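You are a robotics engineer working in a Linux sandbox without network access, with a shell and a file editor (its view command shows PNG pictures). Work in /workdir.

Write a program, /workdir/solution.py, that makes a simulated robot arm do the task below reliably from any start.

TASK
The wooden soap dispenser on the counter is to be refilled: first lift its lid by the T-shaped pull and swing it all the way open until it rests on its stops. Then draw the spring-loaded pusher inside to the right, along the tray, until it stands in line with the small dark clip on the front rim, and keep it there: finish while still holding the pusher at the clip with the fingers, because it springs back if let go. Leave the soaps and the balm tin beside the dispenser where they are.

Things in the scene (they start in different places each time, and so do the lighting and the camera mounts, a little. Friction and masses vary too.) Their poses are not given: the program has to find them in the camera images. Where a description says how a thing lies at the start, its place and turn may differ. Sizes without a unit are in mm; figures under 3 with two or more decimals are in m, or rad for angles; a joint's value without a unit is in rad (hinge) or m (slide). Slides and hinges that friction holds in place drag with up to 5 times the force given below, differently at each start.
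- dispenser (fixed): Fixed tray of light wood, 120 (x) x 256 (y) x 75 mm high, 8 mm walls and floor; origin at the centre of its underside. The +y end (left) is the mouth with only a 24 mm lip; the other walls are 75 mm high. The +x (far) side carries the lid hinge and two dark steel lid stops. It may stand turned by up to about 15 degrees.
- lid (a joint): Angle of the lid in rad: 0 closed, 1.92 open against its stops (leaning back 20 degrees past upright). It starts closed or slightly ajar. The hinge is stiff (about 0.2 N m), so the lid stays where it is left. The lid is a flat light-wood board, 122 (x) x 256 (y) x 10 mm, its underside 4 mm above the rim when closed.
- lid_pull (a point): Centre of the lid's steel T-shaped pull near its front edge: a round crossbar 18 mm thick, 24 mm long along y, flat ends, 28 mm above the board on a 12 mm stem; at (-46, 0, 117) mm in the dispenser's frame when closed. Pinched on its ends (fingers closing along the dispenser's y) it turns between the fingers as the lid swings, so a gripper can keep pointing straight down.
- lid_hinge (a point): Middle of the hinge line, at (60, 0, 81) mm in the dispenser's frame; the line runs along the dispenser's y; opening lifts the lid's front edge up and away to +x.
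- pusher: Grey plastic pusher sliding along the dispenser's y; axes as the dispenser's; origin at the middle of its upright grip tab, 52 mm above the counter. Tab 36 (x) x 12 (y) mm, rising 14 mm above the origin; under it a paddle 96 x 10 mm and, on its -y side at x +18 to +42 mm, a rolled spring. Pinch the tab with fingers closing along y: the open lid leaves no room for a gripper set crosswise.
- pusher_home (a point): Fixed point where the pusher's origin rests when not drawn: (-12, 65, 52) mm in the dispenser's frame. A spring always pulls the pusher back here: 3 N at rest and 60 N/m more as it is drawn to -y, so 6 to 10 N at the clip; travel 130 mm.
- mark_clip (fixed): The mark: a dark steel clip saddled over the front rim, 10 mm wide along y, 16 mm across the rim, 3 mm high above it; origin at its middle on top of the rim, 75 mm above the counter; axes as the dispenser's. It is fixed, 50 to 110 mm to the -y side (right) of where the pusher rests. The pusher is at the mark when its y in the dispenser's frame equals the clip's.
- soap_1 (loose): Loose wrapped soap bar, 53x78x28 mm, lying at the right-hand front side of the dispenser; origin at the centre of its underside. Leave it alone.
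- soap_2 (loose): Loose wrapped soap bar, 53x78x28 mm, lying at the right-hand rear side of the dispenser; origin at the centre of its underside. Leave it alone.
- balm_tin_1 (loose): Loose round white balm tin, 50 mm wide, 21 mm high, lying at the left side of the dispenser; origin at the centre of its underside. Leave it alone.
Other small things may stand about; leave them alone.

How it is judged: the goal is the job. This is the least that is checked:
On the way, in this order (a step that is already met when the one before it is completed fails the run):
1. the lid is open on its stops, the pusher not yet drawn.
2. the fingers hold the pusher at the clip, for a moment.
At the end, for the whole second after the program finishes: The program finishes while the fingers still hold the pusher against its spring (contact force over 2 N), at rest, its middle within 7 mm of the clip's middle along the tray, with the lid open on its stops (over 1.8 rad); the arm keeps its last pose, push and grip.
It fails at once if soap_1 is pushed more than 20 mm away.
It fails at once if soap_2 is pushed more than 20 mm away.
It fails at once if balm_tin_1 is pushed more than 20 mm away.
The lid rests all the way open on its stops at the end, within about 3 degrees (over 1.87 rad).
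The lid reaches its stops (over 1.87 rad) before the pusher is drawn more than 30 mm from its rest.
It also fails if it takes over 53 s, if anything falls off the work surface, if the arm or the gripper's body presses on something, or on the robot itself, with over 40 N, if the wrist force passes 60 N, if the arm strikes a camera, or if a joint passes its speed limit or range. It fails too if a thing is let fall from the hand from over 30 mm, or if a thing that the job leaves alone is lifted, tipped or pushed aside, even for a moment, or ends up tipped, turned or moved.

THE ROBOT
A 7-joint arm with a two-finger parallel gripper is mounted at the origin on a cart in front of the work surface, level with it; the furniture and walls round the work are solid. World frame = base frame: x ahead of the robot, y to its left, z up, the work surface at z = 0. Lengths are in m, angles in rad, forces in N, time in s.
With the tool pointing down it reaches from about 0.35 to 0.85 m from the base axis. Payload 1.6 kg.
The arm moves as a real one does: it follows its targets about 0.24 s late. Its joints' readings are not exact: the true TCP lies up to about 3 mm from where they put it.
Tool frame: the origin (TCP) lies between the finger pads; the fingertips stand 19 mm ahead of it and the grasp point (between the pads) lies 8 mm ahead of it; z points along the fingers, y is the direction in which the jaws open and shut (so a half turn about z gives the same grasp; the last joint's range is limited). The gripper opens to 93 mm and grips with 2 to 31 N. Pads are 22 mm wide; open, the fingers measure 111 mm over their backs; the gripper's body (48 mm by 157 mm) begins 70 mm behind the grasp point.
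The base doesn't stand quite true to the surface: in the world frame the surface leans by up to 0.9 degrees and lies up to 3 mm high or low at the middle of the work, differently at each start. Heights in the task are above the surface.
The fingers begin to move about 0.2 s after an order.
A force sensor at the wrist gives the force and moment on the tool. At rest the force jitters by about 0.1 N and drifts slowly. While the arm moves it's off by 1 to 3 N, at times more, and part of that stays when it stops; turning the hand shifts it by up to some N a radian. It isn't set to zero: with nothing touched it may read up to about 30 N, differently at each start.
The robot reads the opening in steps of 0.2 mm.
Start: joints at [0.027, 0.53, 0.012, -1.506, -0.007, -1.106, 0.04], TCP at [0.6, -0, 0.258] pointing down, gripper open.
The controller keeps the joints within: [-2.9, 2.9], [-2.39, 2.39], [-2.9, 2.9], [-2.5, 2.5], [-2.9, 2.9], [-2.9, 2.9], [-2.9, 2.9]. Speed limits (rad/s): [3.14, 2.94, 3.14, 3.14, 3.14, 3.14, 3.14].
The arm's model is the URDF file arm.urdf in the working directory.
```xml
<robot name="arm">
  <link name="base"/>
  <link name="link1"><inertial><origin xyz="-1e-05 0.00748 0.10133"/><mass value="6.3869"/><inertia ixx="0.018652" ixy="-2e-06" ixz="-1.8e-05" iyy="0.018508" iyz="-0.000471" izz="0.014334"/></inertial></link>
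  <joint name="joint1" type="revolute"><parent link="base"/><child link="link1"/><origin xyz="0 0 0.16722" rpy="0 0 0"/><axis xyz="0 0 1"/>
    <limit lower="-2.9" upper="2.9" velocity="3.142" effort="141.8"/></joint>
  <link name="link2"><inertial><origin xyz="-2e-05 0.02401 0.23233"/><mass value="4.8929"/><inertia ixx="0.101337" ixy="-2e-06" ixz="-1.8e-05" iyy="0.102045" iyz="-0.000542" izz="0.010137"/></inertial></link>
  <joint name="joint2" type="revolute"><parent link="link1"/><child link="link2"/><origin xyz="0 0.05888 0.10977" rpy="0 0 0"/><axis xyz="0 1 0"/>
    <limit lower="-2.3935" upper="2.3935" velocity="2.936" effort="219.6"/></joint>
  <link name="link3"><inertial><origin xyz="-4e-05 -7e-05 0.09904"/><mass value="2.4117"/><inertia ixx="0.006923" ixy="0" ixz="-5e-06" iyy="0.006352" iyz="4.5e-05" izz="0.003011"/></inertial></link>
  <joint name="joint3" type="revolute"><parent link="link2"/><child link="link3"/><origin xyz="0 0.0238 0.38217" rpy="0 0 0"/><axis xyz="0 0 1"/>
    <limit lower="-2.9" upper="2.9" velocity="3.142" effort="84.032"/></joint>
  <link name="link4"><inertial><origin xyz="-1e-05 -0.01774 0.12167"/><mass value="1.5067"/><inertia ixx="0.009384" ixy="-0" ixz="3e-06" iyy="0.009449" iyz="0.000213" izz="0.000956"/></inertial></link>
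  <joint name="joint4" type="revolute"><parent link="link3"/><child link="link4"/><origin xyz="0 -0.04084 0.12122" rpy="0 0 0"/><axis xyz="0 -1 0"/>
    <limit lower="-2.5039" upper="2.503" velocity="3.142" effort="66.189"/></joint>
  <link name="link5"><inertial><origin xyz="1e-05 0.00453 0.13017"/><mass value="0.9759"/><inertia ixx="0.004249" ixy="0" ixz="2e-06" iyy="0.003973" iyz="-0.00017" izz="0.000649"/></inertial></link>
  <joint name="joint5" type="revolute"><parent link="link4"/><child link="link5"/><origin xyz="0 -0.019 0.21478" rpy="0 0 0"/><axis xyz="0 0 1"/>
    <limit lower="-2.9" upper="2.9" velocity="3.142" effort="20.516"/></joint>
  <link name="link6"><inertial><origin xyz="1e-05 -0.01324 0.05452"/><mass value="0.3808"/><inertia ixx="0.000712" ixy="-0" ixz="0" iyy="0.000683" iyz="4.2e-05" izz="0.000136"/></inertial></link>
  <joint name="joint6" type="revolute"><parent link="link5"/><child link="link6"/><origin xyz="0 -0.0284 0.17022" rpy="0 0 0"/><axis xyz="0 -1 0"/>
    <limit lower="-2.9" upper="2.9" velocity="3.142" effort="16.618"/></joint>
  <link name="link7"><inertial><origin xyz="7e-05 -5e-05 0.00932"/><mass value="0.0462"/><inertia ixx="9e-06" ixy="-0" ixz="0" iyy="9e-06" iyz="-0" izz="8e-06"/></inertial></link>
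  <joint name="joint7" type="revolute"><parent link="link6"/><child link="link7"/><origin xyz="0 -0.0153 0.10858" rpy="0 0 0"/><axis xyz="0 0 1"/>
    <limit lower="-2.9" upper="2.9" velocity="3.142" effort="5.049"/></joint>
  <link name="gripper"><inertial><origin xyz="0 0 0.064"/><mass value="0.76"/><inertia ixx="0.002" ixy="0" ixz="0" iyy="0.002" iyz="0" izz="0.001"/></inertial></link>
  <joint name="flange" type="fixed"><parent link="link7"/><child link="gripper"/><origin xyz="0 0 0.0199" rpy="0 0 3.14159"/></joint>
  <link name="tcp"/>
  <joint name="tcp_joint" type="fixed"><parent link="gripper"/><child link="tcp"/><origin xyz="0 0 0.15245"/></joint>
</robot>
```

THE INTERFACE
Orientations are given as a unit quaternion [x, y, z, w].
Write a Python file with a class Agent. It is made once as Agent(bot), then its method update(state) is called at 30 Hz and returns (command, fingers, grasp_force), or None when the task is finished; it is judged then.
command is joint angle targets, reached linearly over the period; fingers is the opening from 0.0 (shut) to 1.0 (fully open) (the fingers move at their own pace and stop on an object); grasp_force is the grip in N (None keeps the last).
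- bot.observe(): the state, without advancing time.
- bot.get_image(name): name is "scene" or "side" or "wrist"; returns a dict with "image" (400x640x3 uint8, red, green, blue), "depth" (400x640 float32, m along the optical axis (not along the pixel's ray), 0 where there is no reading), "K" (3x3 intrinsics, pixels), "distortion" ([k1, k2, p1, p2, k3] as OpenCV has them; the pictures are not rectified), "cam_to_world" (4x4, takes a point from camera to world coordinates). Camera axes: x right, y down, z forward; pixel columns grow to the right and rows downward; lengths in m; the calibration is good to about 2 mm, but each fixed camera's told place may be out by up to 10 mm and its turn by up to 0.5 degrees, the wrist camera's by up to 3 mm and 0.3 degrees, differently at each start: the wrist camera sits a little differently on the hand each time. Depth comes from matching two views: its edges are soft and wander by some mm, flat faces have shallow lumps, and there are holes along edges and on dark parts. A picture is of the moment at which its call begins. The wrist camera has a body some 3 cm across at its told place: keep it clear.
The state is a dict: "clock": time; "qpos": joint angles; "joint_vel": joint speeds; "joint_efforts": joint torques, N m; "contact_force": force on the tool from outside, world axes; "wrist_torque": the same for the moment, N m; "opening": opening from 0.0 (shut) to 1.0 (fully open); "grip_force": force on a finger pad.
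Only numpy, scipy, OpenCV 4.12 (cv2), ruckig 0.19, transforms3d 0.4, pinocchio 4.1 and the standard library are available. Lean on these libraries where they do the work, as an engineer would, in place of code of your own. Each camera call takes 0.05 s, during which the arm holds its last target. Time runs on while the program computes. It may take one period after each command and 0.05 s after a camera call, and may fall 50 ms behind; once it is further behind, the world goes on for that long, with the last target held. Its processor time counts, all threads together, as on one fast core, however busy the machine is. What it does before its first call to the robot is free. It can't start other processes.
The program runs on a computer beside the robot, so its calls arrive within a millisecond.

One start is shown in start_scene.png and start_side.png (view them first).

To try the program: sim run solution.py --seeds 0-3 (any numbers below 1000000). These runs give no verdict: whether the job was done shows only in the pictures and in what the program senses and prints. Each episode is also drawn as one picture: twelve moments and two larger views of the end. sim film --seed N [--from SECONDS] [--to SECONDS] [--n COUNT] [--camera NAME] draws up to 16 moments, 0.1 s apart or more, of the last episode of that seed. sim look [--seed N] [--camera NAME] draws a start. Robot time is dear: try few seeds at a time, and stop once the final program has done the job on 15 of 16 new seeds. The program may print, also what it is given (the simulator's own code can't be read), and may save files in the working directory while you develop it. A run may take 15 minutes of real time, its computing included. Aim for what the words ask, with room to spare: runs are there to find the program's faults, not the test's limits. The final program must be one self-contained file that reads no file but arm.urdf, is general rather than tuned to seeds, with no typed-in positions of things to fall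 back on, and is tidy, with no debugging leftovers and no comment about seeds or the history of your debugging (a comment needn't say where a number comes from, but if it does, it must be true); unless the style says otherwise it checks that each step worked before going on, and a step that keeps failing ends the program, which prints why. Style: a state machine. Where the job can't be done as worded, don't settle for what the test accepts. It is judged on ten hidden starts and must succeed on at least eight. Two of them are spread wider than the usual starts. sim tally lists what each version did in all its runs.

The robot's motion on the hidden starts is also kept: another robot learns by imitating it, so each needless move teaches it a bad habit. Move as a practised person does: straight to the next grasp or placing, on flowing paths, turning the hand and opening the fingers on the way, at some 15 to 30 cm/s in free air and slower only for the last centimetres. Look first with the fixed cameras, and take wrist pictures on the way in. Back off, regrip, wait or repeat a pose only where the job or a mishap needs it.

```bash
cd /workdir; ls -la; cat arm.urdf | head -50; sim --help; nproc
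```

View /workdir/start_scene.png

View /workdir/start_side.png

```text
total 736
drwxr-xr-x  3 agent agent   4096 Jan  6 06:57 .
drwxr-xr-x 23 root  root    4096 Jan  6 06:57 ..
-rw-r--r--  1 agent agent   3467 Jan  1  1970 arm.urdf
drwxr-xr-x  2 agent agent   4096 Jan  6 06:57 pics
-rw-r--r--  1 agent agent 332821 Jan  1  1970 start_scene.png
-rw-r--r--  1 agent agent 398501 Jan  1  1970 start_side.png
<robot name="arm">
  <link name="base"/>
  <link name="link1"><inertial><origin xyz="-1e-05 0.00748 0.10133"/><mass value="6.3869"/><inertia ixx="0.018652" ixy="-2e-06" ixz="-1.8e-05" iyy="0.018508" iyz="-0.000471" izz="0.014334"/></inertial></link>
  <joint name="joint1" type="revolute"><parent link="base"/><child link="link1"/><origin xyz="0 0 0.16722" rpy="0 0 0"/><axis xyz="0 0 1"/>
    <limit lower="-2.9" upper="2.9" velocity="3.142" effort="141.8"/></joint>
  <link name="link2"><inertial><origin xyz="-2e-05 0.02401 0.23233"/><mass value="4.8929"/><inertia ixx="0.101337" ixy="-2e-06" ixz="-1.8e-05" iyy="0.102045" iyz="-0.000542" izz="0.010137"/></inertial></link>
  <joint name="joint2" type="revolute"><parent link="link1"/><child link="link2"/><origin xyz="0 0.05888 0.10977" rpy="0 0 0"/><axis xyz="0 1 0"/>
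    <limit lower="-2.3935" upper="2.3935" velocity="2.936" effort="219.6"/></joint>
  <link name="link3"><inertial><origin xyz="-4e-05 -7e-05 0.09904"/><mass value="2.4117"/><inertia ixx="0.006923" ixy="0" ixz="-5e-06" iyy="0.006352" iyz="4.5e-05" izz="0.003011"/></inertial></link>
  <joint name="joint3" type="revolute"><parent link="link2"/><child link="link3"/><origin xyz="0 0.0238 0.38217" rpy="0 0 0"/><axis xyz="0 0 1"/>
    <limit lower="-2.9" upper="2.9" velocity="3.142" effort="84.032"/></joint>
  <link name="link4"><inertial><origin xyz="-1e-05 -0.01774 0.12167"/><mass value="1.5067"/><inertia ixx="0.009384" ixy="-0" ixz="3e-06" iyy="0.009449" iyz="0.000213" izz="0.000956"/></inertial></link>
  <joint name="joint4" type="revolute"><parent link="link3"/><child link="link4"/><origin xyz="0 -0.04084 0.12122" rpy="0 0 0"/><axis xyz="0 -1 0"/>
    <limit lower="-2.5039" upper="2.503" velocity="3.142" effort="66.189"/></joint>
  <link name="link5"><inertial><origin xyz="1e-05 0.00453 0.13017"/><mass value="0.9759"/><inertia ixx="0.004249" ixy="0" ixz="2e-06" iyy="0.003973" iyz="-0.00017" izz="0.000649"/></inertial></link>
  <joint name="joint5" type="revolute"><parent link="link4"/><child link="link5"/><origin xyz="0 -0.019 0.21478" rpy="0 0 0"/><axis xyz="0 0 1"/>
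    <limit lower="-2.9" upper="2.9" velocity="3.142" effort="20.516"/></joint>
  <link name="link6"><inertial><origin xyz="1e-05 -0.01324 0.05452"/><mass value="0.3808"/><inertia ixx="0.000712" ixy="-0" ixz="0" iyy="0.000683" iyz="4.2e-05" izz="0.000136"/></inertial></link>
  <joint name="joint6" type="revolute"><parent link="link5"/><child link="link6"/><origin xyz="0 -0.0284 0.17022" rpy="0 0 0"/><axis xyz="0 -1 0"/>
    <limit lower="-2.9" upper="2.9" velocity="3.142" effort="16.618"/></joint>
  <link name="link7"><inertial><origin xyz="7e-05 -5e-05 0.00932"/><mass value="0.0462"/><inertia ixx="9e-06" ixy="-0" ixz="0" iyy="9e-06" iyz="-0" izz="8e-06"/></inertial></link>
  <joint name="joint7" type="revolute"><parent link="link6"/><child link="link7"/><origin xyz="0 -0.0153 0.10858" rpy="0 0 0"/><axis xyz="0 0 1"/>
    <limit lower="-2.9" upper="2.9" velocity="3.142" effort="5.049"/></joint>
  <link name="gripper"><inertial><origin xyz="0 0 0.064"/><mass value="0.76"/><inertia ixx="0.002" ixy="0" ixz="0" iyy="0.002" iyz="0" izz="0.001"/></inertial></link>
  <joint name="flange" type="fixed"><parent link="link7"/><child link="gripper"/><origin xyz="0 0 0.0199" rpy="0 0 3.14159"/></joint>
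  <link name="tcp"/>
  <joint name="tcp_joint" type="fixed"><parent link="gripper"/><child link="tcp"/><origin xyz="0 0 0.15245"/></joint>
</robot>usage: sim [-h] {run,look,film,tally} ...

positional arguments:
  {run,look,film,tally}

options:
  -h, --help            show this help message and exit
4
```

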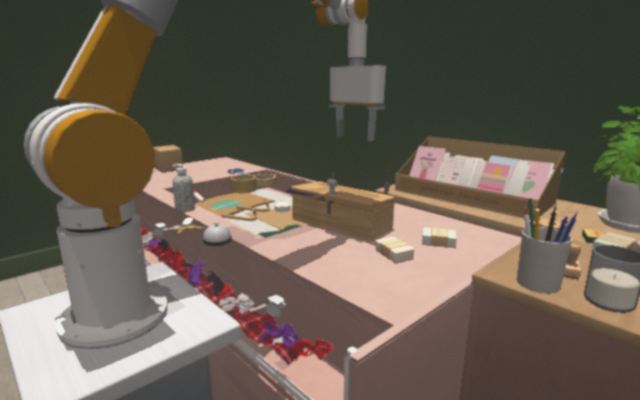

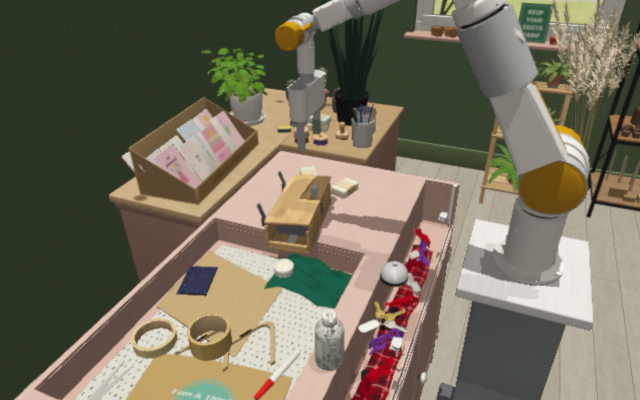

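```bash
cd /workdir; for c in run look film tally; do sim $c --help; done; ls pics; sim look --seed 0 --camera wrist; python3 -c "import matplotlib; print(matplotlib.__version__)"; python3 -c "import pinocchio, ruckig, cv2, scipy; print(scipy.__version__)"
```

```text
usage: sim run [-h] [--seeds SEEDS] [--film] program

positional arguments:
  program

options:
  -h, --help     show this help message and exit
  --seeds SEEDS
  --film
usage: sim look [-h] [--seed SEED] [--camera CAMERA]

options:
  -h, --help       show this help message and exit
  --seed SEED
  --camera CAMERA
usage: sim film [-h] [--seed SEED] [--from START] [--to STOP] [--n N]
                [--camera CAMERA]

options:
  -h, --help       show this help message and exit
  --seed SEED
  --from START
  --to STOP
  --n N
  --camera CAMERA
usage: sim tally [-h] [program]

positional arguments:
  program

options:
  -h, --help  show this help message and exit
picture: /workdir/pics/look_1.png
1.16.1
Traceback (most recent call last):
  File "<string>", line 1, in <module>
    import matplotlib; print(matplotlib.__version__)
    ^^^^^^^^^^^^^^^^^
ModuleNotFoundError: No module named 'matplotlib'
```

View /workdir/pics/look_1.png

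```bash
cd /workdir; mkdir -p data; cat > cap.py <<'E'
import numpy as np, pickle, os, time
class Agent:
    def __init__(s,bot):
        d={n:bot.get_image(n) for n in ("scene","side","wrist")}
        d['state']=bot.observe()
        h=abs(hash(d['scene']['cam_to_world'].tobytes()))%100000
        fn=f"/workdir/data/cap_{time.time():.2f}.pkl"
        pickle.dump(d,open(fn,'wb')); print(fn, d['state'])
        for n in ("scene","side","wrist"): print(n,d[n]['K'].round(1).tolist(),d[n]['distortion'],d[n]['cam_to_world'].round(3).tolist())
    def update(s,st): return None
E
sim run cap.py --seeds 0-7; ls data
```

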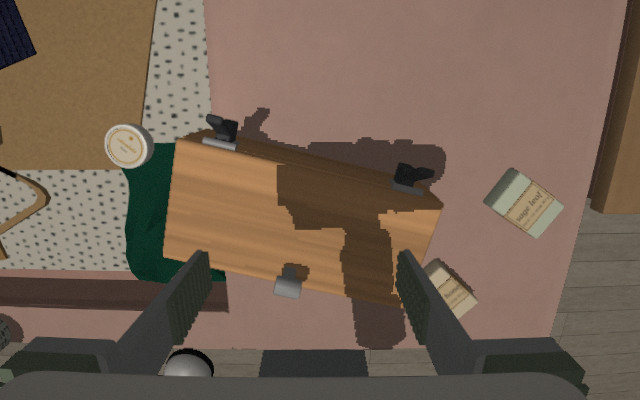

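```text
seed 0: ran (1.52 s, 0.07 s of it while the program computed)
  peaks (forces smoothed over 0.04 s; joint_speed as a share of its limit): {'wrist_N': 0.01, 'joint_speed': 0.0}
  printed:
    /workdir/data/cap_1799218753.56.pkl {'clock': 0.2167, 'qpos': array([ 0.02718691,  0.53067525,  0.01190918, -1.50559031, -0.00659469,
           -1.10606795,  0.04044499]), 'joint_vel': array([-0.00215553,  0.0006581 ,  0.00081993, -0.00017733,  0.00310044,
            0.00373551, -0.00124032]), 'joint_efforts': array([-2.42369293e-01, -2.91996308e+01, -1.36978926e+00,  9.59384882e+00,
           -4.38655734e-01, -1.79788252e-04, -2.54509264e-02]), 'contact_force': array([  5.54657422,  10.95209108, -18.24526166]), 'wrist_torque': array([ 0.20241092, -0.14842567, -0.02578357]), 'grip_force': 0.0, 'opening': 1.0000858184938854}
    scene [[407.2, 0.0, 309.7], [0.0, 407.2, 194.6], [0.0, 0.0, 1.0]] [-0.01792214  0.          0.          0.          0.        ] [[0.738, -0.204, 0.643, -0.165], [-0.673, -0.166, 0.721, -0.689], [-0.04, -0.965, -0.26, 0.387], [0.0, 0.0, 0.0, 1.0]]
    side [[498.3, 0.0, 328.1], [0.0, 498.3, 203.8], [0.0, 0.0, 1.0]] [0.0387281 0.        0.        0.        0.       ] [[-0.929, -0.19, 0.318, 0.099], [-0.37, 0.506, -0.779, 1.121], [-0.013, -0.841, -0.541, 0.821], [0.0, 0.0, 0.0, 1.0]]
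    wrist [[337.0, 0.0, 319.1], [0.0, 337.0, 198.4], [0.0, 0.0, 1.0]] [-0.0600384  0.         0.         0.         0.       ] [[-0.002, -0.952, -0.305, 0.684], [-1.0, 0.002, -0.0, -0.01], [0.001, 0.305, -0.952, 0.391], [0.0, 0.0, 0.0, 1.0]]
seed 1: ran (1.45 s)
  peaks (forces smoothed over 0.04 s; joint_speed as a share of its limit): {'wrist_N': 0.01, 'joint_speed': 0.0}
  printed:
    /workdir/data/cap_1799218756.93.pkl {'clock': 0.15, 'qpos': array([ 0.0271967 ,  0.52990903,  0.01186353, -1.50558923, -0.0066501 ,
           -1.10614112,  0.04040144]), 'joint_vel': array([-0.00046578, -0.00194583, -0.00151702,  0.00172819, -0.00173163,
            0.00018411,  0.00132017]), 'joint_efforts': array([-6.88130896e-02, -3.09485092e+01, -1.22026504e+00,  9.64218918e+00,
           -4.10014500e-01,  2.23760473e-02, -4.31546520e-03]), 'contact_force': array([  1.71157137, -10.2446803 ,  -4.68166553]), 'wrist_torque': array([-0.03293089,  0.06885195, -0.16163117]), 'grip_force': 0.0, 'opening': 1.0000858184938854}
    scene [[407.2, 0.0, 309.7], [0.0, 407.2, 194.6], [0.0, 0.0, 1.0]] [-0.01792214  0.          0.          0.          0.        ] [[0.74, -0.195, 0.643, -0.143], [-0.672, -0.197, 0.714, -0.666], [-0.013, -0.961, -0.277, 0.399], [0.0, 0.0, 0.0, 1.0]]
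    side [[498.3, 0.0, 328.1], [0.0, 498.3, 203.8], [0.0, 0.0, 1.0]] [0.0387281 0.        0.        0.        0.       ] [[-0.936, -0.2, 0.29, 0.126], [-0.352, 0.513, -0.783, 1.133], [0.007, -0.835, -0.55, 0.837], [0.0, 0.0, 0.0, 1.0]]
    wrist [[337.0, 0.0, 319.1], [0.0, 337.0, 198.4], [0.0, 0.0, 1.0]] [-0.0600384  0.         0.         0.         0.       ] [[-0.002, -0.953, -0.304, 0.684], [-1.0, 0.002, -0.0, -0.01], [0.001, 0.304, -0.953, 0.391], [0.0, 0.0, 0.0, 1.0]]
seed 2: ran (1.56 s, 0.11 s of it while the program computed)
  peaks (forces smoothed over 0.04 s; joint_speed as a share of its limit): {'wrist_N': 0.01, 'joint_speed': 0.0}
  printed:
    /workdir/data/cap_1799218754.91.pkl {'clock': 0.2583, 'qpos': array([ 0.02722257,  0.53072711,  0.01188176, -1.50561045, -0.00659413,
           -1.10610192,  0.0403833 ]), 'joint_vel': array([ 1.32067694e-03,  2.88713505e-05,  1.97286838e-03, -1.35862678e-04,
           -1.44145720e-03, -1.26268133e-03, -2.44448118e-04]), 'joint_efforts': array([-2.90624641e-01, -2.92880288e+01, -1.40776495e+00,  9.55635718e+00,
           -4.27593653e-01, -1.21251694e-02,  2.09775692e-02]), 'contact_force': array([ -0.35089251,  -4.05221915, -15.64681639]), 'wrist_torque': array([ 2.72719496e-01, -2.84569468e-02, -7.12688539e-05]), 'grip_force': 0.0, 'opening': 1.0000858184938854}
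    scene [[407.2, 0.0, 309.7], [0.0, 407.2, 194.6], [0.0, 0.0, 1.0]] [-0.01792214  0.          0.          0.          0.        ] [[0.742, -0.18, 0.646, -0.172], [-0.67, -0.194, 0.716, -0.687], [-0.003, -0.964, -0.265, 0.385], [0.0, 0.0, 0.0, 1.0]]
    side [[498.3, 0.0, 328.1], [0.0, 498.3, 203.8], [0.0, 0.0, 1.0]] [0.0387281 0.        0.        0.        0.       ] [[-0.927, -0.183, 0.327, 0.12], [-0.374, 0.522, -0.767, 1.121], [-0.031, -0.833, -0.552, 0.838], [0.0, 0.0, 0.0, 1.0]]
    wrist [[337.0, 0.0, 319.1], [0.0, 337.0, 198.4], [0.0, 0.0, 1.0]] [-0.0600384  0.         0.         0.         0.       ] [[-0.002, -0.952, -0.305, 0.684], [-1.0, 0.002, -0.0, -0.01], [0.001, 0.305, -0.952, 0.391], [0.0, 0.0, 0.0, 1.0]]
seed 3: ran (1.5 s, 0.05 s of it while the program computed)
  peaks (forces smoothed over 0.04 s; joint_speed as a share of its limit): {'wrist_N': 0.01, 'joint_speed': 0.0}
  printed:
    /workdir/data/cap_1799218757.46.pkl {'clock': 0.2, 'qpos': array([ 0.02720184,  0.5299488 ,  0.01188796, -1.50615646, -0.00657312,
           -1.10614946,  0.04037546]), 'joint_vel': array([ 8.32390638e-04,  2.74116769e-04,  2.70676516e-03, -9.07905246e-04,
           -1.13148868e-03,  9.57796636e-04,  9.36322532e-05]), 'joint_efforts': array([-3.01449266e-02, -3.17548198e+01, -1.33603003e+00,  8.53557521e+00,
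           -4.46310364e-01, -1.04994486e-02, -1.99352239e-02]), 'contact_force': array([ 5.12939898, -0.19854925,  0.38374861]), 'wrist_torque': array([ 0.00826663, -0.06134295,  0.0044662 ]), 'grip_force': 0.0, 'opening': 1.0000858184938854}
    scene [[407.2, 0.0, 309.7], [0.0, 407.2, 194.6], [0.0, 0.0, 1.0]] [-0.01792214  0.          0.          0.          0.        ] [[0.758, -0.142, 0.637, -0.166], [-0.652, -0.217, 0.727, -0.672], [0.035, -0.966, -0.257, 0.384], [0.0, 0.0, 0.0, 1.0]]
    side [[498.3, 0.0, 328.1], [0.0, 498.3, 203.8], [0.0, 0.0, 1.0]] [0.0387281 0.        0.        0.        0.       ] [[-0.913, -0.229, 0.338, 0.086], [-0.408, 0.493, -0.769, 1.126], [0.01, -0.839, -0.544, 0.822], [0.0, 0.0, 0.0, 1.0]]
    wrist [[337.0, 0.0, 319.1], [0.0, 337.0, 198.4], [0.0, 0.0, 1.0]] [-0.0600384  0.         0.         0.         0.       ] [[-0.002, -0.953, -0.304, 0.683], [-1.0, 0.002, -0.0, -0.01], [0.001, 0.304, -0.953, 0.391], [0.0, 0.0, 0.0, 1.0]]
seed 4: ran (1.57 s, 0.12 s of it while the program computed)
  peaks (forces smoothed over 0.04 s; joint_speed as a share of its limit): {'wrist_N': 0.01, 'joint_speed': 0.0}
  printed:
    /workdir/data/cap_1799218784.65.pkl {'clock': 0.2667, 'qpos': array([ 0.02723794,  0.52990177,  0.01187564, -1.50559714, -0.00658734,
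           -1.10613364,  0.04037258]), 'joint_vel': array([ 3.08971008e-03, -1.52834374e-03,  1.40166428e-03, -3.00993540e-05,
            6.57937941e-04,  1.79855310e-03,  1.86259227e-03]), 'joint_efforts': array([ 1.64248129e-02, -3.10583433e+01, -1.21833056e+00,  9.63677556e+00,
           -4.14258005e-01,  3.31544998e-02,  3.02544739e-03]), 'contact_force': array([-12.60021669,  -0.97451322,  -3.91704862]), 'wrist_torque': array([-0.01292992,  0.3509712 , -0.08139396]), 'grip_force': 0.0, 'opening': 1.0000858184938854}
    scene [[407.2, 0.0, 309.7], [0.0, 407.2, 194.6], [0.0, 0.0, 1.0]] [-0.01792214  0.          0.          0.          0.        ] [[0.739, -0.208, 0.641, -0.151], [-0.674, -0.226, 0.704, -0.659], [-0.002, -0.952, -0.307, 0.426], [0.0, 0.0, 0.0, 1.0]]
    side [[498.3, 0.0, 328.1], [0.0, 498.3, 203.8], [0.0, 0.0, 1.0]] [0.0387281 0.        0.        0.        0.       ] [[-0.917, -0.239, 0.32, 0.112], [-0.398, 0.482, -0.781, 1.135], [0.033, -0.843, -0.537, 0.838], [0.0, 0.0, 0.0, 1.0]]
    wrist [[337.0, 0.0, 319.1], [0.0, 337.0, 198.4], [0.0, 0.0, 1.0]] [-0.0600384  0.         0.         0.         0.       ] [[-0.002, -0.953, -0.304, 0.684], [-1.0, 0.002, -0.0, -0.01], [0.001, 0.304, -0.953, 0.391], [0.0, 0.0, 0.0, 1.0]]
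seed 5: ran (1.52 s, 0.07 s of it while the program computed)
  peaks (forces smoothed over 0.04 s; joint_speed as a share of its limit): {'wrist_N': 0.01, 'joint_speed': 0.0}
  printed:
    /workdir/data/cap_1799218787.50.pkl {'clock': 0.225, 'qpos': array([ 0.02722855,  0.53066325,  0.01187196, -1.50562083, -0.00656006,
           -1.10617925,  0.04037671]), 'joint_vel': array([-9.71494650e-05,  2.12106756e-03,  3.09816507e-03, -7.04391144e-04,
            5.69891361e-05,  2.97698677e-04,  5.05620032e-04]), 'joint_efforts': array([-3.83690438e-01, -2.92068189e+01, -1.40609928e+00,  9.55641626e+00,
           -4.48302543e-01,  5.81399938e-04, -2.39056196e-02]), 'contact_force': array([  2.54306789, -12.86901945,  -2.42086552]), 'wrist_torque': array([-0.876037  , -0.21624675,  0.21985494]), 'grip_force': 0.0, 'opening': 1.0000858184938854}
    scene [[407.2, 0.0, 309.7], [0.0, 407.2, 194.6], [0.0, 0.0, 1.0]] [-0.01792214  0.          0.          0.          0.        ] [[0.732, -0.181, 0.656, -0.156], [-0.681, -0.163, 0.714, -0.66], [-0.022, -0.97, -0.242, 0.38], [0.0, 0.0, 0.0, 1.0]]
    side [[498.3, 0.0, 328.1], [0.0, 498.3, 203.8], [0.0, 0.0, 1.0]] [0.0387281 0.        0.        0.        0.       ] [[-0.934, -0.182, 0.307, 0.125], [-0.357, 0.534, -0.766, 1.111], [-0.024, -0.825, -0.564, 0.834], [0.0, 0.0, 0.0, 1.0]]
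    wrist [[337.0, 0.0, 319.1], [0.0, 337.0, 198.4], [0.0, 0.0, 1.0]] [-0.0600384  0.         0.         0.         0.       ] [[-0.002, -0.952, -0.305, 0.684], [-1.0, 0.002, -0.0, -0.01], [0.001, 0.305, -0.952, 0.391], [0.0, 0.0, 0.0, 1.0]]
seed 6: ran (1.45 s)
  peaks (forces smoothed over 0.04 s; joint_speed as a share of its limit): {'wrist_N': 0.01, 'joint_speed': 0.0}
  printed:
    /workdir/data/cap_1799218792.30.pkl {'clock': 0.15, 'qpos': array([ 0.02720565,  0.52991566,  0.0118462 , -1.50559382, -0.00656749,
           -1.10609909,  0.04041078]), 'joint_vel': array([-0.00198812,  0.0012527 , -0.0006627 ,  0.00027695,  0.00046692,
           -0.0021955 ,  0.00047076]), 'joint_efforts': array([-1.57735143e-01, -3.10144324e+01, -1.28146295e+00,  9.62298838e+00,
           -4.29383348e-01,  3.27573102e-02,  2.03311222e-02]), 'contact_force': array([-5.69309595, 14.44497746,  1.54859412]), 'wrist_torque': array([ 0.37826852,  0.21098486, -0.47679663]), 'grip_force': 0.0, 'opening': 1.0000858184938854}
    scene [[407.2, 0.0, 309.7], [0.0, 407.2, 194.6], [0.0, 0.0, 1.0]] [-0.01792214  0.          0.          0.          0.        ] [[0.739, -0.208, 0.641, -0.142], [-0.673, -0.188, 0.715, -0.656], [-0.028, -0.96, -0.279, 0.423], [0.0, 0.0, 0.0, 1.0]]
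    side [[498.3, 0.0, 328.1], [0.0, 498.3, 203.8], [0.0, 0.0, 1.0]] [0.0387281 0.        0.        0.        0.       ] [[-0.922, -0.222, 0.317, 0.109], [-0.387, 0.516, -0.764, 1.124], [0.006, -0.828, -0.561, 0.847], [0.0, 0.0, 0.0, 1.0]]
    wrist [[337.0, 0.0, 319.1], [0.0, 337.0, 198.4], [0.0, 0.0, 1.0]] [-0.0600384  0.         0.         0.         0.       ] [[-0.002, -0.953, -0.304, 0.684], [-1.0, 0.002, -0.0, -0.01], [0.001, 0.304, -0.953, 0.391], [0.0, 0.0, 0.0, 1.0]]
seed 7: ran (1.45 s)
  peaks (forces smoothed over 0.04 s; joint_speed as a share of its limit): {'wrist_N': 0.01, 'joint_speed': 0.0}
  printed:
    /workdir/data/cap_1799218793.25.pkl {'clock': 0.15, 'qpos': array([ 0.02724478,  0.53067855,  0.01187805, -1.5056278 , -0.00660702,
           -1.10612207,  0.04043576]), 'joint_vel': array([ 0.00034853,  0.00026933, -0.00053213,  0.00245572, -0.00030545,
           -0.00286461,  0.00095074]), 'joint_efforts': array([-2.95251787e-01, -2.94096461e+01, -1.43271000e+00,  9.52949076e+00,
           -4.42790720e-01,  3.00859827e-02,  3.36556736e-03]), 'contact_force': array([  3.00556058, -10.19440279,   1.01329037]), 'wrist_torque': array([-0.21828597, -0.08022455, -0.12795866]), 'grip_force': 0.0, 'opening': 1.0000858184938854}
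    scene [[407.2, 0.0, 309.7], [0.0, 407.2, 194.6], [0.0, 0.0, 1.0]] [-0.01792214  0.          0.          0.          0.        ] [[0.722, -0.174, 0.67, -0.183], [-0.692, -0.152, 0.706, -0.68], [-0.021, -0.973, -0.23, 0.372], [0.0, 0.0, 0.0, 1.0]]
    side [[498.3, 0.0, 328.1], [0.0, 498.3, 203.8], [0.0, 0.0, 1.0]] [0.0387281 0.        0.        0.        0.       ] [[-0.916, -0.223, 0.334, 0.093], [-0.401, 0.492, -0.773, 1.101], [0.008, -0.842, -0.54, 0.817], [0.0, 0.0, 0.0, 1.0]]
    wrist [[337.0, 0.0, 319.1], [0.0, 337.0, 198.4], [0.0, 0.0, 1.0]] [-0.0600384  0.         0.         0.         0.       ] [[-0.002, -0.952, -0.305, 0.684], [-1.0, 0.002, -0.0, -0.01], [0.001, 0.305, -0.952, 0.391], [0.0, 0.0, 0.0, 1.0]]
8 run
cap_1799218753.56.pkl
cap_1799218754.91.pkl
cap_1799218756.93.pkl
cap_1799218757.46.pkl
cap_1799218784.65.pkl
cap_1799218787.50.pkl
cap_1799218792.30.pkl
cap_1799218793.25.pkl
```

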